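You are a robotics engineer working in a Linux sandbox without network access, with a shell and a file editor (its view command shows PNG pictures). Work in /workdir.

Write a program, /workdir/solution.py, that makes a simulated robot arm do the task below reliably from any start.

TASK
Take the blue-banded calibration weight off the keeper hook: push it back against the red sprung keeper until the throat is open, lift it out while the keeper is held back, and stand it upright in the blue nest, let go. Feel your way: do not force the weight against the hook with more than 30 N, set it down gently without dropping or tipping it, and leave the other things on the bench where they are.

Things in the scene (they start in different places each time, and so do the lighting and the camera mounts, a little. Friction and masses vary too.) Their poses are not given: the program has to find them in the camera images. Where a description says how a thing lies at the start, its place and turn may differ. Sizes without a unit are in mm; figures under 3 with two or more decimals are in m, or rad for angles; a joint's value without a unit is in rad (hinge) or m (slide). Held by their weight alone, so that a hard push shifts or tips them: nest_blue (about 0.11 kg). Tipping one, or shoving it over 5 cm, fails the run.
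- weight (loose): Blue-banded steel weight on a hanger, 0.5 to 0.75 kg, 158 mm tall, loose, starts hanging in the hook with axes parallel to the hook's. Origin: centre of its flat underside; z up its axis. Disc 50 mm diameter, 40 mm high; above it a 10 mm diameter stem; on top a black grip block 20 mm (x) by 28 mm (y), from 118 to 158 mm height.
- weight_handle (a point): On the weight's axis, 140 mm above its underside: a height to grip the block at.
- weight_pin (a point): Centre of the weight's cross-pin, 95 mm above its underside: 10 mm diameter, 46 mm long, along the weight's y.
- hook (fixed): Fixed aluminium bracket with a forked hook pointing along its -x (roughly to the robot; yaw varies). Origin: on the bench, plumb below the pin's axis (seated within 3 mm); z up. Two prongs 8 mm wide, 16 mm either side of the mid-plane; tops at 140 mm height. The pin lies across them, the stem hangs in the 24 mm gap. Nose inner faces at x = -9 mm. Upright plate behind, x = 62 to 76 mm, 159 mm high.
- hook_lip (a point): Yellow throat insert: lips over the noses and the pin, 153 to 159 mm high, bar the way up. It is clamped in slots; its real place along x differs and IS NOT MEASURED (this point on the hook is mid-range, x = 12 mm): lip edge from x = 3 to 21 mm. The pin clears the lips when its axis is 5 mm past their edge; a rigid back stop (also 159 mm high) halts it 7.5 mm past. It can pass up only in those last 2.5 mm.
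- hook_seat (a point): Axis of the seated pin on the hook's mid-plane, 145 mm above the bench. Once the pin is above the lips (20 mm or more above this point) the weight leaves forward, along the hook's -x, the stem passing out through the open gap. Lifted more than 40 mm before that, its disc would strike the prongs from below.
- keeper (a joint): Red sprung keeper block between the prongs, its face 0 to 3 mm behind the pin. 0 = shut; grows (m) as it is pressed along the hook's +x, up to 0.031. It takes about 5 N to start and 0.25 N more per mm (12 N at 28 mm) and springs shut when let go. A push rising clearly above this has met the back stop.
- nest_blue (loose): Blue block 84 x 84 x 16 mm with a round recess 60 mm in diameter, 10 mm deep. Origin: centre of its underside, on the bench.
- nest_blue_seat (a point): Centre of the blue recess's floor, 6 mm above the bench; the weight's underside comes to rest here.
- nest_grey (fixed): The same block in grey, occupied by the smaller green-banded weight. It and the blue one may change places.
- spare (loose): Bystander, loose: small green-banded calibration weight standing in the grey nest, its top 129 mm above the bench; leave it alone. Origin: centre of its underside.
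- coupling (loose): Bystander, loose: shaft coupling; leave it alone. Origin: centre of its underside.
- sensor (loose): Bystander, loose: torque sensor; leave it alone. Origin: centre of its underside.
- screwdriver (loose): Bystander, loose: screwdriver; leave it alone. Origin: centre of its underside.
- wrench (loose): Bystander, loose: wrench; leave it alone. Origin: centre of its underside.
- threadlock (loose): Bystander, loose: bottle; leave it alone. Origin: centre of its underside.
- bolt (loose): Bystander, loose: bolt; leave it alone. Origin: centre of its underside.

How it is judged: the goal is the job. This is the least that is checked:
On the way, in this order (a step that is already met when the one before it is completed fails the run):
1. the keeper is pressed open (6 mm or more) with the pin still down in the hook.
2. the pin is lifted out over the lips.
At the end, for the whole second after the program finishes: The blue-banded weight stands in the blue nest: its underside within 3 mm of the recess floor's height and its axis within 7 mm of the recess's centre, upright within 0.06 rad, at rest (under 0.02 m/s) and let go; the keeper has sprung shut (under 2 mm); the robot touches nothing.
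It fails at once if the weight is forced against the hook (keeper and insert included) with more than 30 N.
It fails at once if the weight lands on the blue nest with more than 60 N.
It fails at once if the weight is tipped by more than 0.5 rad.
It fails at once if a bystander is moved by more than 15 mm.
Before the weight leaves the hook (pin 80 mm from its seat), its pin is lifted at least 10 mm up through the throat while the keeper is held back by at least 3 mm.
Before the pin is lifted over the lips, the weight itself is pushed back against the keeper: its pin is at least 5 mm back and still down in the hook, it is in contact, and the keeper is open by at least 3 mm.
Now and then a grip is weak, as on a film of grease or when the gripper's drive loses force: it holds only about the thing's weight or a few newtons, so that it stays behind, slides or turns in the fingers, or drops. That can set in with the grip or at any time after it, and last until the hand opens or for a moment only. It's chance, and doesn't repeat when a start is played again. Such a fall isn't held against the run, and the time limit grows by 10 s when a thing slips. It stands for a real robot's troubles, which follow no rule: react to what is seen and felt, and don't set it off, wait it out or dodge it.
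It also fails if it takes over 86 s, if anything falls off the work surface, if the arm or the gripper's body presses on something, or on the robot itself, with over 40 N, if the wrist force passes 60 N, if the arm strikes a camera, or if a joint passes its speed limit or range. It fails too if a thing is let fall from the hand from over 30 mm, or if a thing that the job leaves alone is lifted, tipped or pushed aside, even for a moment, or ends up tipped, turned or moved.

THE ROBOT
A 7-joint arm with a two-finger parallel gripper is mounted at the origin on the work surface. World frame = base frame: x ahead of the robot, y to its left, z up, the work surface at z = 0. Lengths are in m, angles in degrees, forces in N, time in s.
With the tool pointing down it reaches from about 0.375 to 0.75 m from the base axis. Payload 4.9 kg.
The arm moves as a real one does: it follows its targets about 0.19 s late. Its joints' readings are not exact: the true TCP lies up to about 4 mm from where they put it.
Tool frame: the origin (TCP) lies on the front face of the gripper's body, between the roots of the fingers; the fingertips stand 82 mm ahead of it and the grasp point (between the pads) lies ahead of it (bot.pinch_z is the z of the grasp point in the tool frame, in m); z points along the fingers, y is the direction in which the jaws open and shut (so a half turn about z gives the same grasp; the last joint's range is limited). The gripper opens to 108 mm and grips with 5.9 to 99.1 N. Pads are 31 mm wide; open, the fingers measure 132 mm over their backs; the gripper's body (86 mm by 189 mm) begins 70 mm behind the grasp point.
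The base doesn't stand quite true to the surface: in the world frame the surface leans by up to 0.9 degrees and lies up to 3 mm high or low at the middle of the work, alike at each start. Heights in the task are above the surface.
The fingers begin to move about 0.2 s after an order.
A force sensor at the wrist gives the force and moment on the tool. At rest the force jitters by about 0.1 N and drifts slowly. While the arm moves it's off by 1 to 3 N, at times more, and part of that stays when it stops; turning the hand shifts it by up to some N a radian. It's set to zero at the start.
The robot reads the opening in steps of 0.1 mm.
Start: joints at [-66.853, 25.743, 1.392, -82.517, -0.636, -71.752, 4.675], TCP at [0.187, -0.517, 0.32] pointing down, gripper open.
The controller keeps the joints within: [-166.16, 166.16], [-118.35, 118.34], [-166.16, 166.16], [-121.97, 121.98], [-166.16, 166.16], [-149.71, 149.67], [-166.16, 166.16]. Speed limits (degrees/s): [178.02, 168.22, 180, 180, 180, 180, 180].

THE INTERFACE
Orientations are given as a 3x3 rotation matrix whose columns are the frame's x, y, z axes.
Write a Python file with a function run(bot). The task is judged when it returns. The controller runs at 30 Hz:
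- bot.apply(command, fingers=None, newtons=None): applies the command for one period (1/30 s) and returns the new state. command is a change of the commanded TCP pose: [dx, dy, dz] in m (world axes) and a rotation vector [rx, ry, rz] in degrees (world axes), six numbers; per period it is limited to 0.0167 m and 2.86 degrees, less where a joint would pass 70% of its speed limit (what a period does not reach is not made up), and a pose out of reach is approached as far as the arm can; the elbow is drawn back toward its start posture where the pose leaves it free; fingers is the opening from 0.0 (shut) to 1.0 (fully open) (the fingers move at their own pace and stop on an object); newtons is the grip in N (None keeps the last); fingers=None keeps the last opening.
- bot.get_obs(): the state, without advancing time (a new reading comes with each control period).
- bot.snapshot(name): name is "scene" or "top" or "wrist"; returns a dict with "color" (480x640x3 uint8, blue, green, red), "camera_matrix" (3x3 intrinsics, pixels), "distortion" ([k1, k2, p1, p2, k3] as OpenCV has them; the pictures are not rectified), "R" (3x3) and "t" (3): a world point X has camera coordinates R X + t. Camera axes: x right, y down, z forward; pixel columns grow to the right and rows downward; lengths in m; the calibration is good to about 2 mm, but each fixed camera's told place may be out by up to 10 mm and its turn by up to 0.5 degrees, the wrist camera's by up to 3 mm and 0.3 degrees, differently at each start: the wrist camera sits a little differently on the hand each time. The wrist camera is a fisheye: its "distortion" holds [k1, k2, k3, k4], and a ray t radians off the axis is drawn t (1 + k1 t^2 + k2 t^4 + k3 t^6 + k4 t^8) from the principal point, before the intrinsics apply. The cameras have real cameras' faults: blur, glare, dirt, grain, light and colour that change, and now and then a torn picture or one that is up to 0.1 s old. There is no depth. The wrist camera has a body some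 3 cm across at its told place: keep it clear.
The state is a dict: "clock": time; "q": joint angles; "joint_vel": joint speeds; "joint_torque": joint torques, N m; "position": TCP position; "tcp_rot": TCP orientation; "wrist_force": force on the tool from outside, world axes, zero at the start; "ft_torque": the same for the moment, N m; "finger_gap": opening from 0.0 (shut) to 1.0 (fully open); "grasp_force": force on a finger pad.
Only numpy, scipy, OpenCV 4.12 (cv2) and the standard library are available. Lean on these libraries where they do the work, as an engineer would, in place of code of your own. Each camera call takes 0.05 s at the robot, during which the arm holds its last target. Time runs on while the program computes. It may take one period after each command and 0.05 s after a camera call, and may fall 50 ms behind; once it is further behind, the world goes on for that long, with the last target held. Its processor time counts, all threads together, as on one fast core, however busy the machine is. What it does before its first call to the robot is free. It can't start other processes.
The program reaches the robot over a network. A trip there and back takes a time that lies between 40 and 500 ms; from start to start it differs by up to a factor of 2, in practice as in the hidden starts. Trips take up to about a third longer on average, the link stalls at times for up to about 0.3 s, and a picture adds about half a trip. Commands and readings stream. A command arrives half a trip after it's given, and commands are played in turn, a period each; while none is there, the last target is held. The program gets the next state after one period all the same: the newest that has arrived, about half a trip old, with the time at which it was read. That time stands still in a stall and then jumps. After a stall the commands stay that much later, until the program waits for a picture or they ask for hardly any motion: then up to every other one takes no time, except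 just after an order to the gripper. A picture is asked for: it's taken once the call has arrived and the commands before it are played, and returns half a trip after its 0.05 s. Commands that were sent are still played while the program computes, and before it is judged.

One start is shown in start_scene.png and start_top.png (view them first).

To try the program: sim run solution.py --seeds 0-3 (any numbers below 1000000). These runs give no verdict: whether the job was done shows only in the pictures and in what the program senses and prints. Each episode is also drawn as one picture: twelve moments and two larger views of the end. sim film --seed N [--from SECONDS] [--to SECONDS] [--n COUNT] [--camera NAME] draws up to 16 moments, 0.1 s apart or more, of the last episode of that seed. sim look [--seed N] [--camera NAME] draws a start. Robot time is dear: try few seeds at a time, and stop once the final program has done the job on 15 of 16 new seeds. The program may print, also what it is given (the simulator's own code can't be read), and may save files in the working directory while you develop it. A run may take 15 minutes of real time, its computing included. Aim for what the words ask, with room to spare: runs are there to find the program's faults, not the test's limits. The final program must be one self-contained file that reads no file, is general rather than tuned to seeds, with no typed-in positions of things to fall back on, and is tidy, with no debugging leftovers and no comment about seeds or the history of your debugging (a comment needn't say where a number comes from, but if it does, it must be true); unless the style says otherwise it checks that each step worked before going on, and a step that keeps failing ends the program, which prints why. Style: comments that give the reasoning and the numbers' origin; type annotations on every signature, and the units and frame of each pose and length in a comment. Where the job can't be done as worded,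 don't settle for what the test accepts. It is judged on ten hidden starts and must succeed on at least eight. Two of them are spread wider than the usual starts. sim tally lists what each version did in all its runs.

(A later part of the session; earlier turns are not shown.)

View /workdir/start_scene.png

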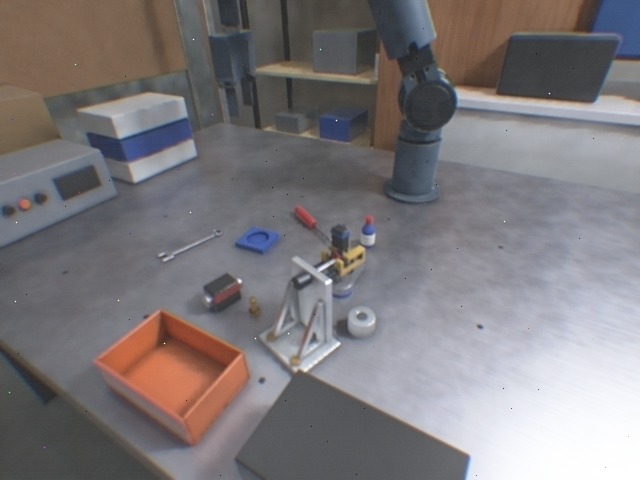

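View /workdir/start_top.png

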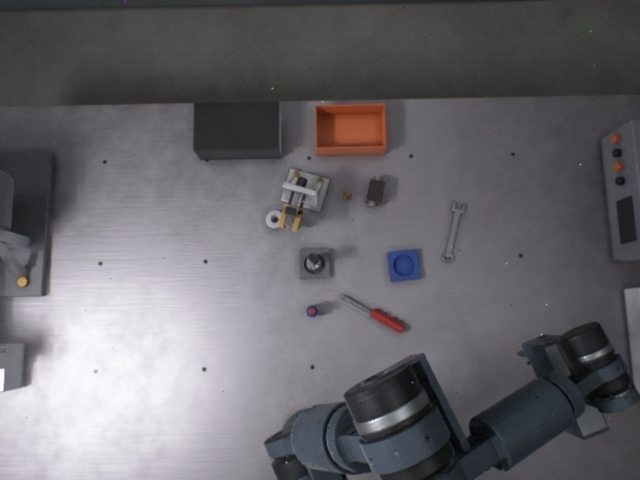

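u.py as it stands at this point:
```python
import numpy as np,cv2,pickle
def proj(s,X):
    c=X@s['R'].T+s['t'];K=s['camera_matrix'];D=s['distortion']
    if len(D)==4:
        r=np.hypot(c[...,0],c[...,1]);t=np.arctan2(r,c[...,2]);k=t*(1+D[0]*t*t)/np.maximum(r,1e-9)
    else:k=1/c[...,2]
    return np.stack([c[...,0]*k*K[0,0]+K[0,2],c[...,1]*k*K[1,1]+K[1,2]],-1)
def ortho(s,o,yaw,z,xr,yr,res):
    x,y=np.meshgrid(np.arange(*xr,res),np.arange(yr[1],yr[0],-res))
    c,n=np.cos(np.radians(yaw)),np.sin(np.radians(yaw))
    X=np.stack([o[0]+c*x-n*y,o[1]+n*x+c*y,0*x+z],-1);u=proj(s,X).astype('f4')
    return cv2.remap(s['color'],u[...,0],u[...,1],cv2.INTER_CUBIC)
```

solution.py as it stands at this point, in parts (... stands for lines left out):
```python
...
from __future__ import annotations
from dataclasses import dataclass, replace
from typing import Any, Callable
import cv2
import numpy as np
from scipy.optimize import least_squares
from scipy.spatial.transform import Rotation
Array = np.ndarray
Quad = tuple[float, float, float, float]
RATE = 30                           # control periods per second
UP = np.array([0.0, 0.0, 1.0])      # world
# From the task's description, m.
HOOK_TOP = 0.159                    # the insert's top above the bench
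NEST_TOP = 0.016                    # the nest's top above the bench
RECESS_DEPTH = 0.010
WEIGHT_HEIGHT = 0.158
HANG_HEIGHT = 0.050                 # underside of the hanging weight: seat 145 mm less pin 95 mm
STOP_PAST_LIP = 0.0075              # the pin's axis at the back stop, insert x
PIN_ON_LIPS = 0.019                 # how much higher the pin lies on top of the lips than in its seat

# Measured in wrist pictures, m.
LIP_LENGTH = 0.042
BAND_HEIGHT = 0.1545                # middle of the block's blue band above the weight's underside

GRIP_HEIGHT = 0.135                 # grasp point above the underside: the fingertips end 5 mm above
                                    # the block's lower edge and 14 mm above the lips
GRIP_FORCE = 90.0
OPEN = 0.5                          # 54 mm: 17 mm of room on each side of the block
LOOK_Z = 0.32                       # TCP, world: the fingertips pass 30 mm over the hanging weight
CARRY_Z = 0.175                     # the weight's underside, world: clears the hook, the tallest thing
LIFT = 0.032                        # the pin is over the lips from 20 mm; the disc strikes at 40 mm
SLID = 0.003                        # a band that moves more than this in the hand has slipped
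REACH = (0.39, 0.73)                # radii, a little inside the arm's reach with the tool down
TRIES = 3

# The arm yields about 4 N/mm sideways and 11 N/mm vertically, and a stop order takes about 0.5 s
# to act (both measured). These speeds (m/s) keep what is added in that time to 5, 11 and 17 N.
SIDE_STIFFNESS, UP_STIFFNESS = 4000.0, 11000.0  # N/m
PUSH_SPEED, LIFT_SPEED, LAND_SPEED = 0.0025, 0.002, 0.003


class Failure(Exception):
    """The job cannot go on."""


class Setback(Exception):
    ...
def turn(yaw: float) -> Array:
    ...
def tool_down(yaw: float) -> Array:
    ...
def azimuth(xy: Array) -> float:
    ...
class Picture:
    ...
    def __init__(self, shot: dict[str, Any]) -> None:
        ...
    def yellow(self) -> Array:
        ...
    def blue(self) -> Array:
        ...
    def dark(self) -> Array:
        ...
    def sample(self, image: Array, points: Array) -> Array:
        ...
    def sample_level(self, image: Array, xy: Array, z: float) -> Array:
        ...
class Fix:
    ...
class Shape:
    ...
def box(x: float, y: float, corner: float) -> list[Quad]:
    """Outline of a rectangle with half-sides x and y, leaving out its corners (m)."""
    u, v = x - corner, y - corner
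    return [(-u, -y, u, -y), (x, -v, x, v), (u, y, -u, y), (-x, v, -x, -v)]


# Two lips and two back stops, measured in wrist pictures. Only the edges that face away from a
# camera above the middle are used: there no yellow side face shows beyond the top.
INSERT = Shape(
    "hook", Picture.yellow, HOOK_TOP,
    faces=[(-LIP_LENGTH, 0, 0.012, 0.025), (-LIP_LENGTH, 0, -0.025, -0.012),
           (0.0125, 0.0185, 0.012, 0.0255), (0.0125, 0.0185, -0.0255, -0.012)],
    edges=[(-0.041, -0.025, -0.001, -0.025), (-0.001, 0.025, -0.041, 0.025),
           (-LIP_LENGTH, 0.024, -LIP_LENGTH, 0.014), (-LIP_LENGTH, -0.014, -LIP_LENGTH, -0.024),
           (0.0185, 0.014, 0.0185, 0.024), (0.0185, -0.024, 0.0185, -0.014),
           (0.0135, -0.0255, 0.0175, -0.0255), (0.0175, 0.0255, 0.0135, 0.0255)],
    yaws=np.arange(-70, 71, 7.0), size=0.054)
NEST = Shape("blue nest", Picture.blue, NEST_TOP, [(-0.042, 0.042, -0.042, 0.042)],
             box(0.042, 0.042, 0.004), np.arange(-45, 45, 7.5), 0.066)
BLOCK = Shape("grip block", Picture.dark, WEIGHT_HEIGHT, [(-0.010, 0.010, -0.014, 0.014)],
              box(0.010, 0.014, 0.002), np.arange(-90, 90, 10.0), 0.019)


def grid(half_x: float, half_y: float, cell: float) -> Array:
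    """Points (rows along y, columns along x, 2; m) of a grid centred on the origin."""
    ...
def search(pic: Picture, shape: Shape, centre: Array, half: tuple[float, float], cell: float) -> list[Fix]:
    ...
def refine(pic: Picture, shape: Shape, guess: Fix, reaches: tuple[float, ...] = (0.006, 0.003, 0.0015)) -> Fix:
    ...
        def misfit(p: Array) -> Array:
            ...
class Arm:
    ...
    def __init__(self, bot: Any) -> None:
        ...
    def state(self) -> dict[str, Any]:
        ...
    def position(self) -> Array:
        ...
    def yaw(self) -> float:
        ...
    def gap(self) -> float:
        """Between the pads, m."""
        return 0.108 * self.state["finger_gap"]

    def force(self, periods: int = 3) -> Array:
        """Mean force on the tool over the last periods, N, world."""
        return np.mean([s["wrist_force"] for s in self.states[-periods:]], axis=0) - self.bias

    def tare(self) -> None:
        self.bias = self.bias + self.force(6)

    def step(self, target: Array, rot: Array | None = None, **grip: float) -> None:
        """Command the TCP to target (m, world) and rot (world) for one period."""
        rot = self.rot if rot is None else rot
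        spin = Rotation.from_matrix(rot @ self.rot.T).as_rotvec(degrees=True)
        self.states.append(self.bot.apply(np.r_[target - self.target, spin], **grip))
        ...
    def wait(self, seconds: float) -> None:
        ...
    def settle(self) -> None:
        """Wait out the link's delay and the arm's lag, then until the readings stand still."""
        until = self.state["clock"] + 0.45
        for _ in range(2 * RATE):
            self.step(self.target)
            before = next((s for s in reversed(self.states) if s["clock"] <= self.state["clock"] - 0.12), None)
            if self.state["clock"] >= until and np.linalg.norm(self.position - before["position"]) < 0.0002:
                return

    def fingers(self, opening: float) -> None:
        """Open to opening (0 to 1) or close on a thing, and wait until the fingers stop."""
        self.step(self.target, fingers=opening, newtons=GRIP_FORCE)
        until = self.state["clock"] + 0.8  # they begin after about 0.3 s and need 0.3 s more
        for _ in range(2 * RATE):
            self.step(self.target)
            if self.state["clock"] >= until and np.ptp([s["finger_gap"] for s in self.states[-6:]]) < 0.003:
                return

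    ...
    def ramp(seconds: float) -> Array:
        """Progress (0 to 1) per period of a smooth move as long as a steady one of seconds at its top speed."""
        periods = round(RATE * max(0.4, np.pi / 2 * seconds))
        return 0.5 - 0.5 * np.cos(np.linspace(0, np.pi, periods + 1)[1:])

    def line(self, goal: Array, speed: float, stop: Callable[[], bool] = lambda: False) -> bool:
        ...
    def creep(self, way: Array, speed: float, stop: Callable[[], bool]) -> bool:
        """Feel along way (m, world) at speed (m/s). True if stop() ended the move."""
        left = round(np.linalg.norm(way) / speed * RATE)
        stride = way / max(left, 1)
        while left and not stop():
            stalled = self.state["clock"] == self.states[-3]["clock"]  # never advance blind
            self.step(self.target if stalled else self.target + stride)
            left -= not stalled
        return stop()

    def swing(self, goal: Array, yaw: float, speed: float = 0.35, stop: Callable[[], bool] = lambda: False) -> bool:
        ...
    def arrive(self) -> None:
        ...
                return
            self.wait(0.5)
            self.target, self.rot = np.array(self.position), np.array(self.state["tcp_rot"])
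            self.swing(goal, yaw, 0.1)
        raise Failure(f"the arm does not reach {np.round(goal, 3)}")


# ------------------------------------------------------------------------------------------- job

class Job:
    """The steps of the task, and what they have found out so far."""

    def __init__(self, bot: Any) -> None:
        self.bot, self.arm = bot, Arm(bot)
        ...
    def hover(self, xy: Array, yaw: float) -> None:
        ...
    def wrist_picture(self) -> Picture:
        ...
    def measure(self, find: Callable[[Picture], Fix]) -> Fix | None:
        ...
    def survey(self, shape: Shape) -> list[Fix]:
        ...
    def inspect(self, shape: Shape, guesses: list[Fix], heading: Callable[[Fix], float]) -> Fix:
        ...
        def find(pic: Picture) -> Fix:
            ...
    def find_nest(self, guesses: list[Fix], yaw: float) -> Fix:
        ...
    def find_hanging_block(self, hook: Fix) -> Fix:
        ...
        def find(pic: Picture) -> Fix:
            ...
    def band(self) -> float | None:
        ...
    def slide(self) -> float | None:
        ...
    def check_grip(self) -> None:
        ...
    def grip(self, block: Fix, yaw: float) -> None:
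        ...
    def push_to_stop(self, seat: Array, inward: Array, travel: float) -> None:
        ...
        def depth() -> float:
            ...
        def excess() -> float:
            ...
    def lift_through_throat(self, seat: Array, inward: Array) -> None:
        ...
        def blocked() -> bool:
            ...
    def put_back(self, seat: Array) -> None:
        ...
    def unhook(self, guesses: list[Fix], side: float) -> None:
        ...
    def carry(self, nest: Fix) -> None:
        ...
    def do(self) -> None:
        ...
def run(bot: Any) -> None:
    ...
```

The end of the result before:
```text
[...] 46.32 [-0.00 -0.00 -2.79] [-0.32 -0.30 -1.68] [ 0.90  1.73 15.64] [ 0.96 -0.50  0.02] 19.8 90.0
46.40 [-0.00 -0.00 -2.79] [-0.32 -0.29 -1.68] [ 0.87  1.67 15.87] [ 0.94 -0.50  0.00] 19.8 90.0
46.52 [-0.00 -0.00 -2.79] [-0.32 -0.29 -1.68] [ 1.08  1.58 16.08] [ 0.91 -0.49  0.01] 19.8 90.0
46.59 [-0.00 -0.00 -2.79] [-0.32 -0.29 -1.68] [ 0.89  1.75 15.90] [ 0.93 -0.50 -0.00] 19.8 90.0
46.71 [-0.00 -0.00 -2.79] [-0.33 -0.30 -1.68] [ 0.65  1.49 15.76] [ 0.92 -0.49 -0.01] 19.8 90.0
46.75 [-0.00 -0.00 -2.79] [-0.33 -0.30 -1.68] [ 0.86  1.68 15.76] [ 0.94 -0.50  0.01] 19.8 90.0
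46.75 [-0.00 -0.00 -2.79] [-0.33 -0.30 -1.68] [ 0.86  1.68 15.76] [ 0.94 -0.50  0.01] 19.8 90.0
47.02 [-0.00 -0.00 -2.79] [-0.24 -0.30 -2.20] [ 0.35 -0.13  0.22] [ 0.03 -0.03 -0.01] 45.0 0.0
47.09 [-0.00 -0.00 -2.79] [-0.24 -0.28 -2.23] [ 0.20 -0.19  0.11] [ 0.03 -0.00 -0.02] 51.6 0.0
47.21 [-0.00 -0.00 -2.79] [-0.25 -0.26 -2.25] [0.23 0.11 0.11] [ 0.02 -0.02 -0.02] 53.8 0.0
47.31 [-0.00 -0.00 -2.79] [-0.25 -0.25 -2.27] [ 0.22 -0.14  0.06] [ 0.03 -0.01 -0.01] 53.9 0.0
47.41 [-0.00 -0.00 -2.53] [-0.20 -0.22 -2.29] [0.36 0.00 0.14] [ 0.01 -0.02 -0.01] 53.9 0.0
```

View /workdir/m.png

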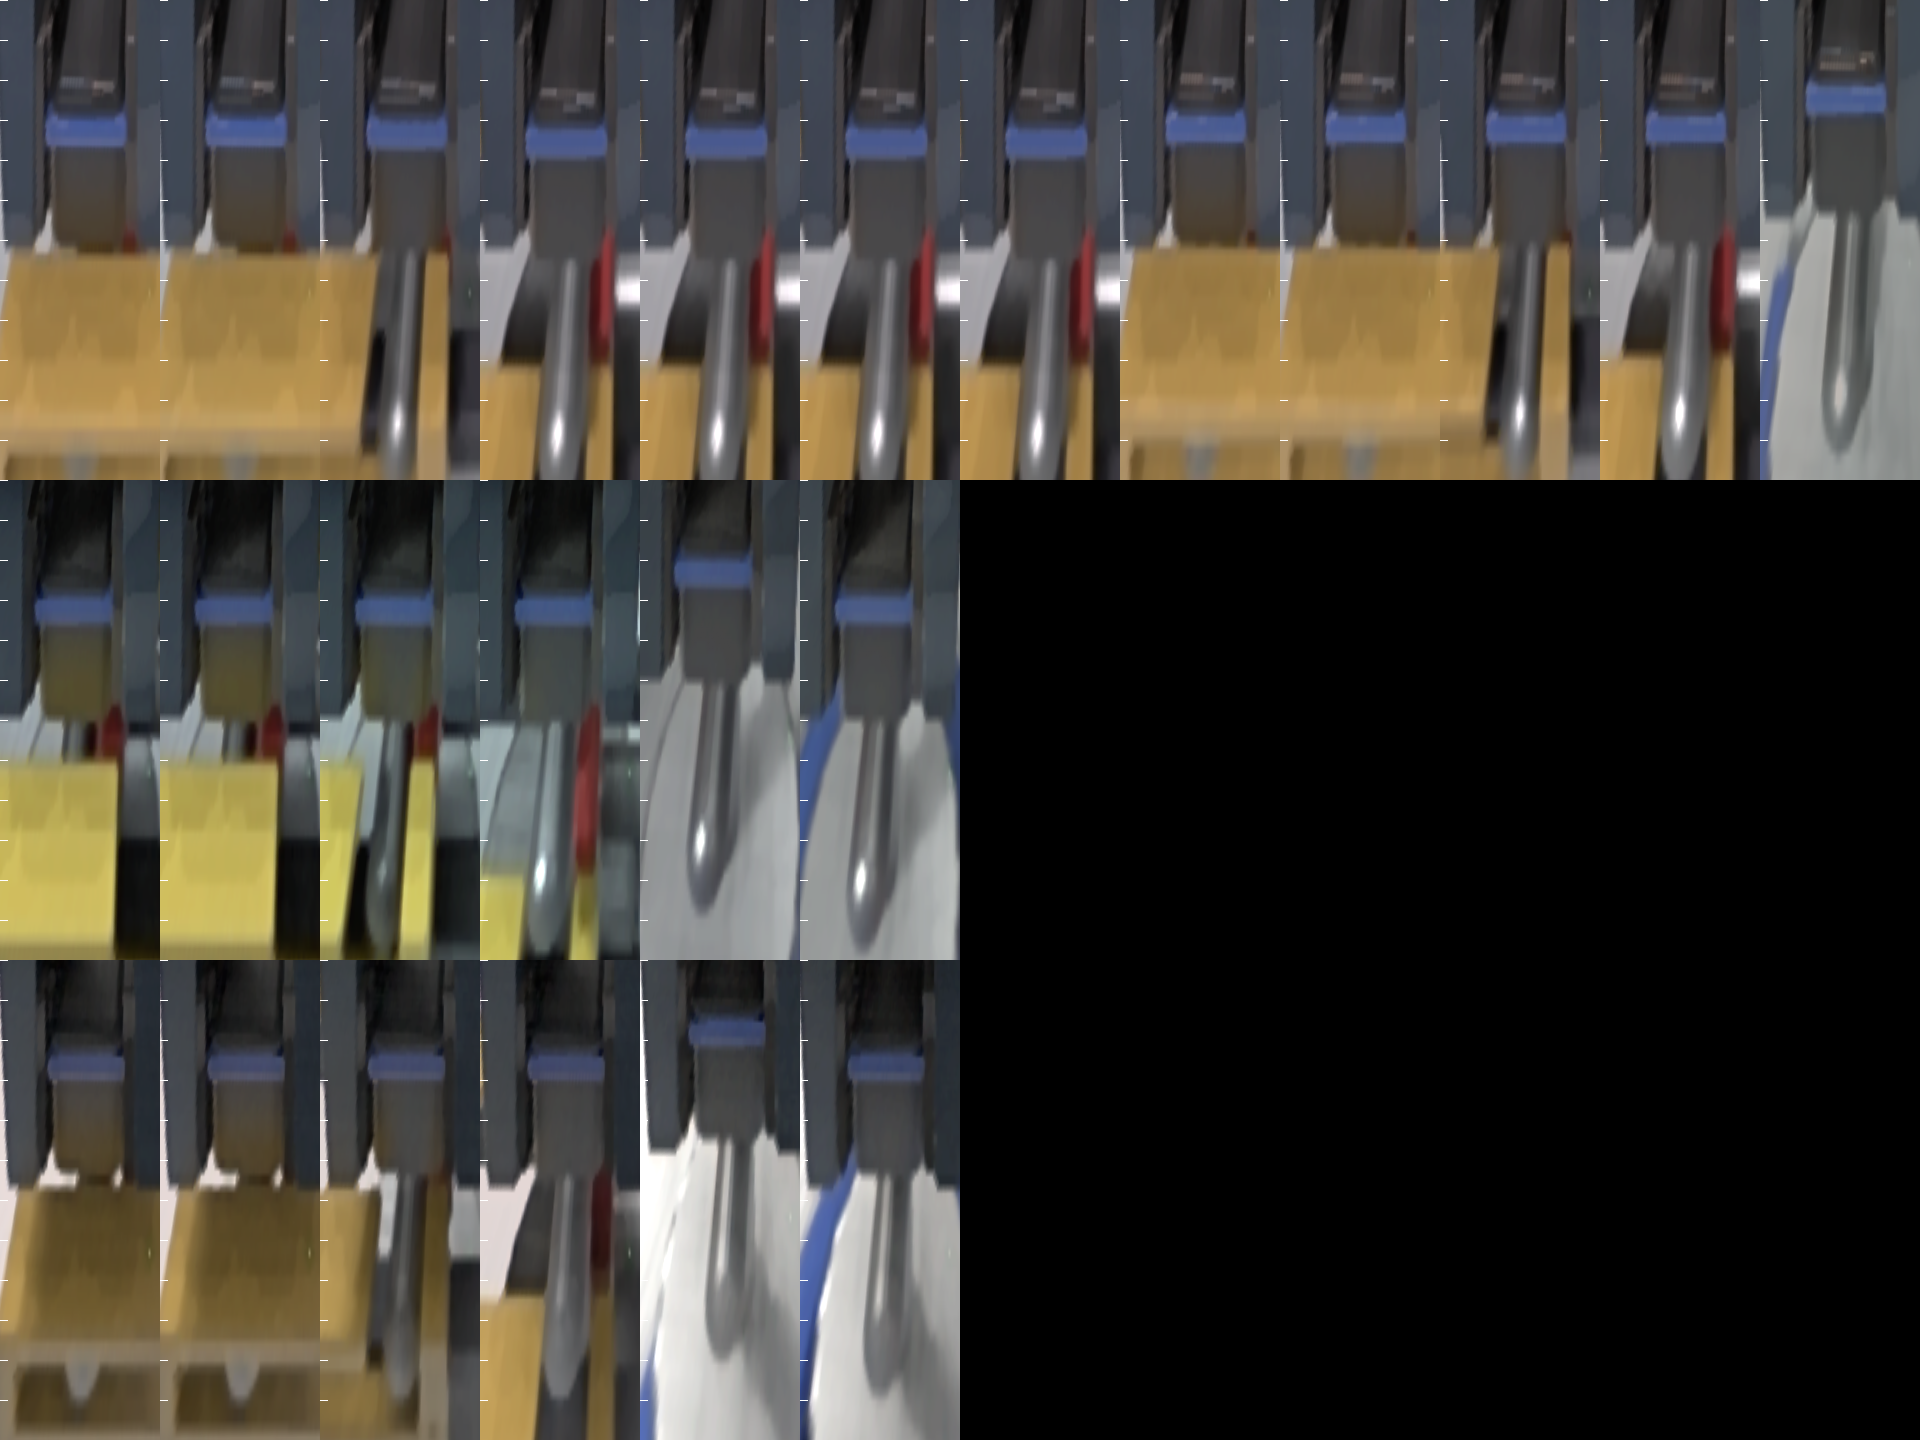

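```bash
cd /workdir; mkdir -p sc; for s in 11 13 19 28 32 39 29 26; do f=$(sim look --seed $s --camera scene | sed 's/picture: //'); mv $f sc/$s.png; done
cat > t2.py <<'E'
from solution import *
import pickle,glob
from u import proj
np.set_printoptions(precision=3,suppress=True)
S,log=pickle.load(open('d/p1.pkl','rb'))
ob=[(3,(543,67)),(4,(565,107)),(7,(436,233)),(8,(466,262))]
print(least_squares(lambda X:np.concatenate([proj(S[i],X)-u for i,u in ob]),[.4,0,.07]).x)
s=pickle.load(open('d/p0.pkl','rb'))['scene']
import time
for f in sorted(glob.glob('sc/*')):
    s['color']=cv2.imread(f);p=Picture(s);t=time.process_time()
    print(f,[(x.xy,x.yaw,round(x.score,2)) for sh,k in ((INSERT,3),(NEST,1)) for x in search(p,sh,np.array([.52,0]),(.28,.54),.003)[:k]],round(time.process_time()-t,2))
E
python3 t2.py
```

```text
[ 0.403 -0.006  0.078]
sc/11.png [(array([0.535, 0.156]), -21.0, 0.71), (array([0.76 , 0.144]), 0.0, 0.49), (array([0.781, 0.063]), 35.0, 0.46), (array([ 0.559, -0.291]), 7.5, 0.93)] 0.1
sc/13.png [(array([0.649, 0.207]), -7.0, 0.8), (array([ 0.787, -0.522]), 70.0, 0.6), (array([0.796, 0.033]), 49.0, 0.44), (array([ 0.553, -0.279]), -15.0, 0.94)] 0.1
sc/19.png [(array([0.508, 0.306]), -14.0, 0.78), (array([0.748, 0.06 ]), 28.0, 0.49), (array([ 0.778, -0.54 ]), 63.0, 0.4), (array([ 0.664, -0.108]), -7.5, 0.95)] 0.1
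sc/26.png [(array([0.541, 0.084]), 14.0, 0.78), (array([ 0.775, -0.516]), 70.0, 0.59), (array([0.799, 0.03 ]), 42.0, 0.48), (array([ 0.622, -0.255]), 15.0, 0.95)] 0.11
sc/28.png [(array([0.547, 0.324]), -21.0, 0.78), (array([ 0.784, -0.537]), 70.0, 0.55), (array([ 0.31, -0.54]), 49.0, 0.42), (array([ 0.493, -0.27 ]), -7.5, 0.8)] 0.1
sc/29.png [(array([0.601, 0.147]), 7.0, 0.64), (array([ 0.76, -0.51]), 70.0, 0.44), (array([0.325, 0.03 ]), 7.0, 0.35), (array([ 0.616, -0.009]), 15.0, 0.93)] 0.1
sc/32.png [(array([0.598, 0.234]), -7.0, 0.8), (array([ 0.763, -0.537]), 63.0, 0.57), (array([0.628, 0.189]), -14.0, 0.33), (array([ 0.616, -0.096]), 7.5, 0.95)] 0.1
sc/39.png [(array([0.622, 0.087]), 7.0, 0.72), (array([ 0.781, -0.516]), 63.0, 0.49), (array([ 0.28, -0.03]), 21.0, 0.4), (array([ 0.646, -0.321]), -7.5, 0.95)] 0.1
```

```bash
cd /workdir; python3 - <<'E'
s=open('solution.py').read()
head=s[:s.index('# ------------------------------------------------------------------------------------------- job')]
def rep(a,b):
    global head
    assert a in head,a
    head=head.replace(a,b)
rep('''PIN_ON_LIPS = 0.019                 # how much higher the pin lies on top of the lips than in its seat

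# Measured in wrist pictures, m.
LIP_LENGTH = 0.042
BAND_HEIGHT = 0.1545                # middle of the block's blue band above the weight's underside

GRIP_HEIGHT = 0.135                 # grasp point above the underside: the fingertips end 5 mm above
                                    # the block's lower edge and 14 mm above the lips
GRIP_FORCE = 90.0
''','''DISC_RADIUS = 0.025
BLOCK_X, BLOCK_Y = 0.020, 0.028     # the grip block's sides

LIP_LENGTH = 0.042                  # m, measured in wrist pictures

# Choices, m unless stated.
DEEP_GRIP = 0.135                   # grasp point above the underside: the fingertips end 5 mm above
                                    # the block's lower edge and 14 mm above the lips
HIGH_GRIP = 0.146                   # on the bench: the fingertips stay 5 mm above the spare's top
GRIP_FORCE = 90.0                   # N
''')
rep('''SLID = 0.003                        # a band that moves more than this in the hand has slipped
''','''MAX_SLIDE = 0.010                   # a weight that has slid further in the fingers is gripped anew
''')
rep('''# The arm yields about 4 N/mm sideways and 11 N/mm vertically, and a stop order takes about 0.5 s
# to act (both measured). These speeds (m/s) keep what is added in that time to 5, 11 and 17 N.
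SIDE_STIFFNESS, UP_STIFFNESS = 4000.0, 11000.0  # N/m
PUSH_SPEED, LIFT_SPEED, LAND_SPEED = 0.0025, 0.002, 0.003
''','''# The arm yields about 4 N/mm sideways and up to 11 N/mm vertically, and it takes about 0.5 s from
# a touch until a stop acts (all measured). At these speeds that time adds 7 N and 14 N.
SIDE_STIFFNESS = 4000.0             # N/m
SIDE_SPEED, VERTICAL_SPEED = 0.0035, 0.0025  # m/s
''')
rep('''NEST = Shape("blue nest", Picture.blue, NEST_TOP, [(-0.042, 0.042, -0.042, 0.042)],
             box(0.042, 0.042, 0.004), np.arange(-45, 45, 7.5), 0.066)''','''# The nest's blue spreads about 0.35 mm past its edges (found by comparing seen and felt heights).
NEST = Shape("blue nest", Picture.blue, NEST_TOP, [(-0.042, 0.042, -0.042, 0.042)],
             box(0.04235, 0.04235, 0.004), np.arange(-45, 45, 7.5), 0.066)''')
rep('''    def tare(self) -> None:
''','''    def tare(self) -> None:
        """Take the present force as no load."""
''')
rep('''        until = self.state["clock"] + 0.45
        for _ in range(2 * RATE):
            self.step(self.target)
            before = next((s for s in reversed(self.states) if s["clock"] <= self.state["clock"] - 0.12), None)
            if self.state["clock"] >= until and np.linalg.norm(self.position - before["position"]) < 0.0002:
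                return
''','''        until = self.state["clock"] + 0.45
        for _ in range(2 * RATE):
            self.step(self.target)
            if self.state["clock"] >= until and self.change("position", 0.12) < 0.0002:
                return
''')
rep('''self.state["clock"] >= until and np.ptp([s["finger_gap"] for s in self.states[-6:]]) < 0.003:''','''self.state["clock"] >= until and self.change("finger_gap", 0.15) < 0.003:''')
rep('''    def tare(self)''','''    def change(self, key: str, seconds: float) -> float:
        """How much a reading has changed over the last seconds of the robot's own clock."""
        then = self.state["clock"] - seconds
        before = next((s for s in reversed(self.states) if s["clock"] <= then), self.states[0])
        return float(np.linalg.norm(self.state[key] - before[key]))

    def tare(self)''')
rep('''            stalled = self.state["clock"] == self.states[-3]["clock"]  # never advance blind''','''            stalled = self.state["clock"] == self.states[-3]["clock"]  # no advance without readings''')
rep('''        """Progress (0 to 1) per period of a smooth move as long as a steady one of seconds at its top speed."""''','''        """Progress (0 to 1) per period of a smooth move that would take seconds at its top speed."""''')
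job='''# ------------------------------------------------------------------------------------------ eyes

class Eyes:
    """Finds things with the cameras, moving the hand where the wrist camera is needed."""

    def __init__(self, bot: Any, arm: Arm) -> None:
        self.bot, self.arm = bot, arm
        pic, state = Picture(bot.snapshot("wrist")), arm.state
        self.mount = state["tcp_rot"].T @ (pic.eye - state["position"])  # wrist camera as told, m, tool
        self.mount_rot = pic.R @ state["tcp_rot"]                        # tool axes to camera axes
        self.mount_error = np.zeros(3)                # how far off the camera puts things, m, tool

    def hover(self, xy: Array, yaw: float) -> None:
        """Hold the wrist camera plumb above xy (m, world), where a wrong height shifts nothing."""
        tcp = xy - (tool_down(yaw) @ self.mount)[:2]
        tcp *= np.clip(np.linalg.norm(tcp), *REACH) / np.linalg.norm(tcp)
        if self.arm.target[2] < LOOK_Z - 0.005:
            self.arm.line(np.r_[self.arm.target[:2], LOOK_Z], 0.2)
        self.arm.swing(np.r_[tcp, LOOK_Z], yaw)
        self.arm.arrive()

    def wrist_picture(self) -> Picture:
        """A wrist picture, with the camera's place corrected by the mount error."""
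        shot = self.bot.snapshot("wrist")
        return Picture({**shot, "t": shot["t"] + shot["R"] @ self.arm.rot @ self.mount_error})

    def measure(self, find: Callable[[Picture], Fix]) -> Fix | None:
        """The mean of two pictures that agree, since a single one may be torn or old."""
        seen: list[Fix] = []
        for _ in range(4):
            new = find(self.wrist_picture())
            if new.score < 0.45:
                continue
            for old in seen:
                if np.linalg.norm(new.xy - old.xy) < 0.001 and abs(new.yaw - old.yaw) < 1.5:
                    return Fix((new.xy + old.xy) / 2, (new.z + old.z) / 2, (new.yaw + old.yaw) / 2, new.score)
            seen.append(new)
        return None

    def survey(self, shape: Shape) -> list[Fix]:
        """Rough places of shape in the fixed cameras, likeliest first."""
        found = []
        for camera in ("top", "scene"):  # the second only if glare or dirt leaves the first in doubt
            pic = Picture(self.bot.snapshot(camera))
            # The area searched is the bench within reach ahead of the robot.
            matches = search(pic, shape, np.array([0.52, 0]), (0.26, 0.54), 0.003)
            found += [f for f in matches if np.linalg.norm(f.xy) < REACH[1] + 0.05]
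            if any(f.score > 0.65 for f in found):
                break
        if not found:
            raise Failure(f"the fixed cameras do not show the {shape.name} within reach")
        return sorted(found, key=lambda f: -f.score)[:4]

    def inspect(self, shape: Shape, guesses: list[Fix], heading: Callable[[Fix], float]) -> Fix:
        """Measure shape from above, trying each guess; heading gives the tool's yaw for the look."""
        def find(pic: Picture) -> Fix:
            match = search(pic, shape, pic.eye[:2], (0.12, 0.12), 0.002)[0]
            return refine(pic, shape, match) if match.score > 0.55 else replace(match, score=0.0)

        for guess in guesses:
            aside = 0.0  # m along the tool's y
            for _ in range(TRIES):
                yaw = heading(guess)
                self.hover(guess.xy + aside * tool_down(yaw)[:2, 1], yaw)
                fix = self.measure(find)
                if fix is not None and np.linalg.norm(fix.xy - guess.xy) < 0.035:
                    return fix
                if fix is not None:
                    guess = fix
                elif aside:
                    break
                else:
                    aside = 0.035  # moves the thing out from behind a smudge or a glint
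        raise Failure(f"the wrist camera does not find the {shape.name}")

    def find_nest(self, guesses: list[Fix], yaw: float) -> Fix:
        """Measure the nest with the hand at two turns a right angle apart, the second being yaw.

        The camera's mount error turns with the hand and the nest does not, which separates them.
        """
        first_yaw = min((yaw - 90, yaw + 90), key=lambda a: abs(a - azimuth(guesses[0].xy)))
        first = self.inspect(NEST, guesses, lambda _: first_yaw)
        second = self.inspect(NEST, [first], lambda _: yaw)
        axes = tool_down(yaw)[:2, :2]
        error = np.linalg.solve(tool_down(first_yaw)[:2, :2] - axes, first.xy - second.xy)
        if np.linalg.norm(error) > 0.010:
            raise Failure("two looks at the nest disagree by more than the camera's mount explains")
        self.mount_error = np.r_[error, 0]
        return replace(second, xy=second.xy - axes @ error, z=(first.z + second.z) / 2)

    def block_near(self, xy: Array, half: float, shape: Shape) -> Fix | None:
        """The grip block's top within half of xy, taken to lie on shape's level; m, world."""
        def find(pic: Picture) -> Fix:
            match = search(pic, shape, xy, (half, half), 0.001)[0]
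            fix = refine(pic, shape, match, (0.003, 0.0015))
            # The block is too small for its size to tell its height: go along the ray to the level.
            on_level = pic.eye[:2] + (fix.xy - pic.eye[:2]) * (pic.eye[2] - shape.z) / (pic.eye[2] - fix.z)
            return Fix(on_level, shape.z, fix.yaw, fix.score if match.score > 0.4 else 0.0)

        return self.measure(find)

    def hanging_block(self, hook: Fix) -> Fix | None:
        """The top of the grip block, which hangs 0 to 24 mm in front of the lips' edge."""
        shape = replace(BLOCK, z=hook.z - HOOK_TOP + HANG_HEIGHT + WEIGHT_HEIGHT, yaws=np.array([hook.yaw]))
        return self.block_near(hook.xy + turn(hook.yaw) @ [-0.012, 0], 0.018, shape)

    def standing_block(self, near: Array) -> Fix | None:
        """The top of the block of a weight that stands within 7 cm of near (m, world).

        Two views 6 cm apart give the height, which tells it from lower black things, from the
        spare and from a weight that has fallen over.
        """
        yaw = self.arm.yaw
        self.hover(near, yaw)
        for guess in search(self.wrist_picture(), BLOCK, near, (0.07, 0.07), 0.0015):
            eyes, spots = [], []
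            for aside in (-0.03, 0.03):
                self.hover(guess.xy + aside * self.arm.rot[:2, 1], yaw)
                eyes.append(self.arm.position + self.arm.rot @ self.mount)
                spots.append(self.block_near(guess.xy, 0.012, BLOCK))
            if any(spot is None for spot in spots):
                continue
            base = (eyes[1] - eyes[0])[:2]
            # Both rays are stretched by the same factor until they meet.
            stretch = 1 / (1 - (spots[1].xy - spots[0].xy) @ base / (base @ base))
            eye, spot = np.mean(eyes, axis=0), np.r_[(spots[0].xy + spots[1].xy) / 2, BLOCK.z]
            top = eye + stretch * (spot - eye)
            print("DBG standing", self.arm.state["clock"], guess, top, spots)
            if -0.014 < top[2] - WEIGHT_HEIGHT < NEST_TOP + 0.014:
                return replace(spots[0], xy=top[:2], z=float(top[2]))
        return None

    def band(self, side: float, expected: float | None) -> float | None:
        """Where the held block's blue band is seen (m, tool z); None if it is not.

        side: the block's face toward the camera (m, tool x); expected: the last sighting (m, tool z).
        """
        y, z = np.meshgrid(np.arange(-0.005, 0.005, 0.0005), np.arange(0.020, 0.095, 0.00025))
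        strip = np.dstack([np.full(y.shape, side), y, z])
        in_hand = {"R": self.mount_rot, "t": -self.mount_rot @ (self.mount - self.mount_error)}
        seen = [] if expected is None else [expected]
        for _ in range(3):
            pic = Picture({**self.bot.snapshot("wrist"), **in_hand})
            profile = np.median(pic.sample(pic.blue(), strip), axis=1)
            mean = np.convolve(profile, np.ones(20) / 20, "same")  # over the band's 5 mm
            contrast = mean[24:-24] - np.maximum(mean[:-48], mean[48:])  # against 6 mm above and below
            if contrast.max() > 0.04:
                new = float(z[24 + contrast.argmax(), 0])
                if any(abs(new - old) < 0.0015 for old in seen):  # else it may be a torn picture
                    return new
                seen.append(new)
        return seen[-1] if seen else None


# ------------------------------------------------------------------------------------------- job

@dataclass
class Hold:
    """How the weight sits in the hand; lengths in m."""
    width: float            # the block between the pads
    height: float           # the TCP above the weight's underside at the grip
    taken_at: Array         # the TCP at the grip, world
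    band: float | None      # the blue band at the grip, tool z; None if it could not be seen
    slide: float = 0.0      # how far the weight has slid down since

    @property
    def side(self) -> float:
        """The block's face toward the wrist camera, m, tool x."""
        return (BLOCK_X + BLOCK_Y - self.width) / 2


class Job:
    """The steps of the task."""

    def __init__(self, bot: Any) -> None:
        self.pinch_z = bot.pinch_z  # m, tool
        self.arm = Arm(bot)
        self.eyes = Eyes(bot, self.arm)

    # The grip

    def grip(self, block: Fix, yaw: float, width: float, grip_height: float) -> Hold:
        """Close on the block's width (m) with the tool at yaw, grip_height (m) above the underside."""
        arm = self.arm
        height = grip_height + self.pinch_z
        goal = np.r_[block.xy, block.z - WEIGHT_HEIGHT + height]
        arm.step(arm.target, fingers=OPEN)
        arm.swing(np.r_[block.xy, block.z + 0.100], yaw, 0.25)  # the fingertips 18 mm above the block
        arm.tare()
        if arm.line(goal, 0.08, lambda: arm.force()[2] > 8):
            arm.line(arm.target + 0.03 * UP, 0.1)
            raise Setback("the fingers met something on the way down")
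        arm.arrive()
        arm.tare()
        hold = Hold(width, height, np.array(arm.position), None)
        arm.fingers(0.0)
        hold.band = self.eyes.band(hold.side, None)
        print("DBG grip", arm.state["clock"], hold, arm.force(), arm.gap, arm.state["grasp_force"])
        if abs(arm.gap - width) > 0.002:
            arm.fingers(OPEN)
            raise Setback("the fingers have not closed on the grip block")
        return hold

    def lost(self, hold: Hold) -> bool:
        """Whether the fingers have shut further than the block allows."""
        return self.arm.gap < hold.width - 0.004

    def weak(self) -> bool:
        """Whether the pads press clearly less than was ordered."""
        return max(s["grasp_force"] for s in self.arm.states[-3:]) < 0.8 * GRIP_FORCE

    def update_slide(self, hold: Hold) -> None:
        """Look how far the weight has slid in the fingers."""
        if hold.band is not None and not self.lost(hold):
            hold.slide = self.eyes.band(hold.side, hold.band + hold.slide) - hold.band
        print("DBG slide", self.arm.state["clock"], round(hold.slide, 4), self.arm.force(), self.arm.state["grasp_force"])

    def check_grip(self, hold: Hold) -> None:
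        self.update_slide(hold)
        if self.lost(hold) or self.weak() or abs(hold.slide) > MAX_SLIDE:
            raise Setback("the grip does not hold")

    # At the hook. inward is the hook's x (world).

    def push_to_stop(self, hold: Hold, inward: Array, travel: float) -> None:
        """Press the keeper open until the pin meets the back stop, seen travel (m) behind it."""
        arm = self.arm

        def depth() -> float:
            return float((arm.position - hold.taken_at) @ inward)

        def excess() -> float:
            """The push (N) beyond the keeper's 5 N and 0.25 N/mm."""
            return float(-arm.force() @ inward - 5 - 250 * depth())

        # The pin has 3 mm of play under the lips: run it along the middle of that.
        arm.line(arm.target + 0.0015 * UP, 0.01)
        # The arm yields 2 to 4 mm to the keeper, so this ends 3 mm or more short of the stop.
        if self.weak() or arm.line(arm.target + (travel - 0.001) * inward, 0.018, lambda: self.weak() or excess() > 7):
            raise Setback("the grip is weak" if self.weak() else "the weight jams on its way back")
        arm.wait(0.2)
        free = np.clip(excess(), -1.5, 3)  # this keeper's departure from the nominal, with friction
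        if not arm.creep(0.013 * inward, SIDE_SPEED, lambda: excess() > free + 3):
            raise Setback("no back stop was felt")
        arm.settle()
        print("DBG stop", arm.state["clock"], travel, depth(), free, excess(), arm.force())
        if not -0.003 < depth() - travel < 0.007:  # the hand runs about 2 mm ahead of the loaded pin
            raise Setback("the push did not end where the back stop was seen")
        # Take the excess off the stop and leave 0.5 mm of room, well inside the 2.5 mm window.
        ease = max(excess() - free, 0) / SIDE_STIFFNESS + 0.0005
        arm.line(arm.target - ease * inward, 0.01)

    def pin_lift(self, hold: Hold) -> float:
        """The pin's commanded height above its seat, m."""
        return float(self.arm.target[2] - hold.taken_at[2] - max(hold.slide, 0))

    def lift_through_throat(self, hold: Hold, inward: Array) -> None:
        """Raise the pin over the lips, in stages, so that a weight that stays behind is noticed."""
        arm = self.arm

        def blocked() -> bool:
            """More drag than the heaviest weight (7.4 N) and friction on the keeper explain."""
            return -arm.force()[2] > 8 + 0.6 * abs(arm.force() @ inward)

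        # A pin still under the lips meets them after 3 mm, so the way up to 4.5 mm is felt.
        arm.line(arm.target + 0.002 * UP, 0.01)
        arm.creep(0.010 * UP, VERTICAL_SPEED, lambda: blocked() or arm.position[2] - hold.taken_at[2] > 0.0045)
        while not blocked():
            self.check_grip(hold)
            left = LIFT - self.pin_lift(hold)
            if left < 0.003:
                return
            # A stage that ended short of the throat's top is followed by a careful one.
            if not arm.line(arm.target + min(left, 0.014) * UP, 0.025 if hold.slide < 0.002 else 0.008, blocked):
                arm.wait(0.3)
        raise Setback("the pin does not pass the lips")

    def move_over_lips(self, hold: Hold, inward: Array) -> None:
        """Start forward gently: a pin that has sunk back into the throat would catch on the lips."""
        arm, above_throat = self.arm, self.arm.target

        def caught() -> bool:
            return arm.force() @ inward > 4

        if arm.creep(-0.013 * inward, 0.011, lambda: caught() or self.weak()):
            arm.line(above_throat, 0.02)
            raise Setback("the weight has slipped in the throat")

    def put_back(self, hold: Hold) -> None:
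        """Lower the pin onto the prongs, let the keeper shut behind it and let go."""
        arm = self.arm
        arm.settle()
        self.update_slide(hold)
        if not self.lost(hold):
            drop = self.pin_lift(hold) - 0.0015
            if drop > 0.001:
                arm.creep(-drop * UP, 2 * VERTICAL_SPEED, lambda: arm.force()[2] > 5)
            arm.line(np.r_[hold.taken_at[:2], arm.target[2]], 0.025, lambda: np.linalg.norm(arm.force()) > 22)
            arm.wait(0.2)
        arm.fingers(OPEN)

    def unhook(self, guesses: list[Fix], side: float) -> tuple[Hold, Fix]:
        """Take the weight out of the hook with the tool turned by side (degrees) from the hook."""
        for _ in range(TRIES + 1):
            hook = self.eyes.inspect(INSERT, guesses, lambda f: f.yaw + side)
            guesses, hold = [hook], None
            inward = np.r_[turn(hook.yaw)[:, 0], 0]
            try:
                block = self.eyes.hanging_block(hook)
                if block is None:
                    guesses = [replace(hook, xy=hook.xy - 0.02 * inward[:2])]  # look from elsewhere
                    raise Setback("the grip block is not seen in the hook")
                print("DBG hook", self.arm.state["clock"], hook, (block.xy - hook.xy) @ turn(hook.yaw))
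                to_lip = float((hook.xy - block.xy) @ inward[:2])
                hold = self.grip(block, hook.yaw + side, BLOCK_X, DEEP_GRIP)
                self.push_to_stop(hold, inward, to_lip + STOP_PAST_LIP)
                self.lift_through_throat(hold, inward)
                self.move_over_lips(hold, inward)
            except Setback as why:
                print(f"Trying again: {why}")
                if hold is not None:
                    self.put_back(hold)
                continue
            # Out through the gap, just until the disc has 7 mm of room to rise past the lips.
            out = hold.taken_at + (to_lip - LIP_LENGTH - DISC_RADIUS - 0.007) * inward
            if self.arm.line(np.r_[out[:2], self.arm.target[2]], 0.1, lambda: self.arm.force() @ inward > 12):
                raise Failure("the weight has caught on the hook on its way out")
            return hold, hook
        raise Failure("the weight does not come off the hook")

    # At the nest

    def carry(self, hold: Hold, nest: Fix) -> bool:
        """Bring the weight over everything else to 4 cm above the nest. False if it fell."""
        arm = self.arm
        z = CARRY_Z + hold.height + hold.slide

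        def lost() -> bool:
            return self.lost(hold)

        # The hand keeps its turn unless that would bring the last joint near its limit.
        yaw = np.clip(arm.yaw, azimuth(nest.xy) - 135, azimuth(nest.xy) + 135)
        return not (arm.line(np.r_[arm.target[:2], z], 0.25, lost)
                    or arm.swing(np.r_[nest.xy, z], yaw, 0.3, lost)
                    or arm.line(np.r_[nest.xy, nest.z + 0.04 + hold.height + hold.slide], 0.25, lost))

    def touch_down(self, hold: Hold, xy: Array, floor: float) -> float:
        """Lower the weight at xy until it rests; returns how far above floor (TCP z) that was; m, world."""
        arm = self.arm
        arm.line(np.r_[xy, floor + RECESS_DEPTH + 0.005], 0.08)
        arm.settle()
        load = arm.force(6)[2]

        def landed() -> bool:
            return arm.force()[2] > load + 2.5 or self.lost(hold)

        # Past the rim, where no touch is expected, at twice the speed used for the floor.
        if not (arm.creep(-0.011 * UP, 2 * VERTICAL_SPEED, landed) or arm.creep(-0.014 * UP, VERTICAL_SPEED, landed)):
            # No touch 10 mm below the floor: fine only if the weight has already slid down onto it.
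            if arm.force(6)[2] < -3.5:
                raise Failure("the nest's floor was not felt")
        print("DBG land", arm.state["clock"], arm.position[2] - floor, arm.force(), load)
        return float(arm.position[2] - floor)

    def set_down(self, hold: Hold, nest: Fix) -> None:
        """Stand the weight in the recess and let go."""
        self.update_slide(hold)
        floor = nest.z - RECESS_DEPTH + hold.height + hold.slide
        # The jaws centre the weight along the tool's y, but it can turn in them and so be off
        # along the tool's x. If it lands on the rim, feel to either side for the recess.
        heights: dict[float, float] = {}
        for offset in (0.0, 0.006, -0.006, None):
            shift = min(heights, key=heights.get) if offset is None else offset
            heights[shift] = self.touch_down(hold, nest.xy + shift * self.arm.rot[:2, 0], floor)
            if heights[shift] < 0.6 * RECESS_DEPTH or offset is None or self.lost(hold):
                break
            self.arm.line(self.arm.target + 0.008 * UP, 0.03)
        self.arm.fingers(OPEN)

    def seated(self, nest: Fix) -> bool:
        """Look whether the block's top is over the recess, whose play is 5 mm."""
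        shape = replace(BLOCK, z=nest.z - RECESS_DEPTH + WEIGHT_HEIGHT)
        block = self.eyes.block_near(nest.xy, 0.012, shape)
        print("DBG end", self.arm.state["clock"], block and (block.xy - nest.xy))
        return block is not None and np.linalg.norm(block.xy - nest.xy) < 0.006

    def pick_up(self, near: Array, hook: Fix) -> Hold:
        """Grip the weight again where it stands, somewhere about near (m, world)."""
        for _ in range(TRIES):
            block = self.eyes.standing_block(near)
            if block is None:
                raise Failure("the weight is not standing where it left the hand")
            # Either pair of the block's faces will do. The open fingers (39 mm to each side) keep
            # clear of the hook best when they open across the direction to it.
            near, to_hook = block.xy, azimuth(hook.xy - block.xy)
            quarter = int(abs(np.cos(np.radians(block.yaw - to_hook))) < 0.707)
            yaw = (block.yaw + 90 * quarter - azimuth(near) + 90) % 180 - 90 + azimuth(near)
            try:
                hold = self.grip(block, yaw, BLOCK_X if quarter else BLOCK_Y, HIGH_GRIP)
            except Setback as why:
                print(f"Trying again: {why}")
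                continue
            self.arm.line(self.arm.target + 0.008 * UP, 0.03)
            self.arm.settle()
            self.update_slide(hold)
            if not self.weak() and hold.slide < 0.003 and self.arm.force(6)[2] < -3.5:
                return hold
            print("Trying again: the grip does not hold")
            self.arm.creep(-max(0.008 - hold.slide, 0) * UP, 2 * VERTICAL_SPEED, lambda: self.arm.force()[2] > 0)
            self.arm.fingers(OPEN)
        raise Failure("the weight cannot be picked up again")

    def do(self) -> None:
        arm, eyes = self.arm, self.eyes
        hooks, nests = eyes.survey(INSERT), eyes.survey(NEST)
        # Of the two ways to close along the hook's x, take the one that turns the last joint less.
        ahead = (azimuth(hooks[0].xy) + azimuth(nests[0].xy)) / 2
        side = min((-90.0, 90.0), key=lambda s: abs(hooks[0].yaw + s - ahead))
        nest = eyes.find_nest(nests, hooks[0].yaw + side)
        print("DBG nest", arm.state["clock"], nest, eyes.mount_error, side)
        hold, hook = self.unhook(hooks, side)
        for _ in range(TRIES):
            if self.carry(hold, nest):
                self.set_down(hold, nest)
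                spot = nest.xy
            else:
                print("The weight has slipped out of the fingers")
                spot = next(s for s in reversed(arm.states) if s["grasp_force"] > 2)["position"][:2]
                arm.line(arm.target + 0.001 * UP, 0.01)
                arm.fingers(OPEN)
            # The nest is loose, so it is measured again along with the weight.
            if np.linalg.norm(spot - nest.xy) < 0.12:
                nest = replace(eyes.inspect(NEST, [nest], lambda _: arm.yaw), z=nest.z)
                if self.seated(nest):
                    print("The weight stands in the blue nest")
                    return
            hold = self.pick_up(spot, hook)
        raise Failure("the weight does not come to stand in the nest")


def run(bot: Any) -> None:
    try:
        Job(bot).do()
    except Failure as why:
        print(f"Stopped: {why}")
'''
open('solution.py','w').write(head+job)
E
cat solution.py rec.py > dev.py; sim run dev.py --seeds 26,28,32,39 | grep -v drawn
```

```text
seed 26: ran (43.08 s, 0.21 s of it while the program computed)
  peaks (forces smoothed over 0.04 s; joint_speed as a share of its limit): {'wrist_N': 16.82, 'joint_speed': 0.42}
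  printed:
    DBG nest 7.0917 Fix(xy=array([ 0.5992, -0.3275]), z=0.010050707878283627, yaw=15.561518702516407, score=0.9935897435897436) [-0.004  -0.0013  0.    ] -90.0
    DBG hook 10.4333 Fix(xy=array([0.499, 0.039]), z=0.16004161121847915, yaw=9.198923752326781, score=0.7720588235294118) [-0.0132  0.    ]
    DBG grip 14.9083 Hold(width=0.02, height=0.2053, taken_at=array([0.486 , 0.0368, 0.2571]), band=0.056750000000000037, slide=0.0) [ 0.6875 -0.104   0.586 ] 0.019808035714285716 89.96520638465881
    DBG stop 20.5167 0.02071378137892018 0.02293979855896652 -0.3791958102791648 5.744478527836491 [-16.3375  -2.202   -1.9317]
    DBG slide 22.9583 0.0003 [-9.949  -1.8458 -8.8198] 90.0110650062561
    DBG slide 24.4667 0.0003 [-9.6143 -1.9119 -8.1691] 90.04206418991089
    DBG slide 25.75 0.0005 [-9.4902 -1.9232 -8.9808] 90.07266283035278
    DBG slide 31.9333 0.0005 [ 0.8341  0.7492 -4.9471] 89.9650776386261
    DBG land 37.0333 0.0035656203092951366 [-0.2581  0.1051 -3.5208] -6.251759217341647
    DBG end 40.4333 [-0.0002 -0.0005]
    The weight stands in the blue nest
    d/r213817919.pkl
seed 28: ran (45.81 s, 0.23 s of it while the program computed)
  peaks (forces smoothed over 0.04 s; joint_speed as a share of its limit): {'wrist_N': 16.56, 'joint_speed': 0.42}
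  printed:
    DBG nest 6.4083 Fix(xy=array([ 0.4372, -0.3154]), z=0.009793257158835906, yaw=10.833227136332951, score=0.9967948717948718) [ 0.0015 -0.0009  0.    ] 90.0
    DBG hook 10.8833 Fix(xy=array([0.4905, 0.3359]), z=0.15750569897312758, yaw=-22.314676210334852, score=0.8455882352941176) [-0.014  -0.0008]
    DBG grip 15.2 Hold(width=0.02, height=0.2053, taken_at=array([0.4771, 0.3402, 0.2541]), band=0.054500000000000035, slide=0.0) [-0.4545 -0.4245  0.2979] 0.019808035714285716 89.9740469455719
    DBG stop 20.9583 0.02146431109962709 0.023966298205575283 -0.8837255937419712 5.212106142607625 [-15.2407   5.5422  -1.5776]
    DBG slide 23.4167 0.0005 [-10.2684   3.979   -7.5119] 90.03010511398315
    DBG slide 24.875 0.0005 [-9.3145  3.1885 -7.2722] 90.05235314369202
    DBG slide 26.1833 0.0008 [-9.5918  3.2397 -7.4383] 90.0797438621521
    DBG slide 33.7667 0.0003 [-0.7495 -0.1367 -4.8671] 89.9736499786377
    DBG land 40.2083 -7.600919326497535e-05 [-0.1537 -0.2992 -2.2677] -5.102738835215196
    DBG end 43.1917 [ 0.0001 -0.0006]
    The weight stands in the blue nest
    d/r213822809.pkl
seed 32: ran (43.65 s, 0.17 s of it while the program computed)
  peaks (forces smoothed over 0.04 s; joint_speed as a share of its limit): {'wrist_N': 18.19, 'joint_speed': 0.43}
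  printed:
    DBG nest 7.1833 Fix(xy=array([ 0.6293, -0.1253]), z=0.012979177658279748, yaw=3.1982484974357255, score=1.0) [-0.001  -0.0006  0.    ] 90.0
    DBG hook 10.6083 Fix(xy=array([0.6043, 0.2319]), z=0.1588003509810656, yaw=-8.108270216957074, score=0.75) [-0.018   0.0022]
    DBG grip 14.75 Hold(width=0.02, height=0.2053, taken_at=array([0.5865, 0.2363, 0.2554]), band=0.054500000000000035, slide=0.0) [ 0.0748 -0.1382  0.195 ] 0.019808035714285716 89.92589950561523
    DBG stop 20.75 0.025526376734709467 0.027849245415208973 -0.48761827343832476 6.103697263103501 [-17.89     2.5155  -2.1844]
    DBG slide 23.3167 0.0003 [-10.906    1.5116  -9.1393] 89.99319434165955
    DBG slide 24.7083 0.0003 [-10.8045   1.7263  -8.4768] 90.03366351127625
    DBG slide 25.9083 0.0003 [-10.7694   1.3822  -8.673 ] 90.06955146789551
    DBG slide 31.8333 0.0005 [ 0.1087 -0.0433 -4.7046] 89.92563486099243
    DBG land 38.2 -0.00012151686517986038 [ 0.344   0.0375 -3.7617] -6.275785268829076
    DBG end 41.325 [ 0.0004 -0.0008]
    The weight stands in the blue nest
    d/r213818477.pkl
seed 39: ran (51.91 s, 0.23 s of it while the program computed)
  peaks (forces smoothed over 0.04 s; joint_speed as a share of its limit): {'wrist_N': 17.56, 'joint_speed': 0.42}
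  printed:
    DBG nest 6.7167 Fix(xy=array([ 0.6009, -0.3759]), z=0.007435450213688089, yaw=-9.658733050559533, score=0.8910256410256411) [-0.0006  0.0004  0.    ] -90.0
    DBG hook 10.8083 Fix(xy=array([0.5718, 0.0741]), z=0.1557043921100575, yaw=-8.851029633303302, score=0.7279411764705882) [-0.02    0.0008]
    DBG grip 14.7417 Hold(width=0.02, height=0.2053, taken_at=array([0.5523, 0.0778, 0.2528]), band=0.05325000000000003, slide=0.0) [-0.2959 -0.1921  0.4078] 0.019808035714285716 66.32013201713562
    Trying again: the grip is weak
    DBG slide 16.3083 0.0003 [-0.1229  0.003  -4.9755] 60.21842837333679
    DBG hook 20.175 Fix(xy=array([0.5723, 0.0742]), z=0.1565672971045718, yaw=-8.33939597791425, score=0.8014705882352942) [-0.0201  0.0005]
    DBG grip 24.0583 Hold(width=0.02, height=0.2053, taken_at=array([0.5526, 0.0775, 0.2536]), band=0.053750000000000034, slide=0.0) [ 0.4042  0.1825 -0.091 ] 0.019808035714285716 89.91116166114807
    DBG stop 29.9917 0.02762136822037495 0.02970756421920002 -0.777387824989388 4.826106493447028 [-17.0246   2.8161  -0.6457]
    DBG slide 32.5667 0.0003 [-11.4598   1.5751  -7.2476] 90.00855088233948
    DBG slide 33.95 0.0003 [-11.2187   1.712   -6.9764] 90.0462555885315
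    DBG slide 35.2 0.0003 [-11.1484   1.6836  -7.3226] 90.09424567222595
    DBG slide 41.5833 0.0005 [-1.2141  0.7312 -3.7591] 89.93746519088745
    DBG land 46.8417 0.002164313221638181 [-0.0692  0.6527 -1.8521] -4.753443568802655
    DBG end 49.7 [-0.0006  0.0001]
    The weight stands in the blue nest
    d/r213827662.pkl
4 run
```

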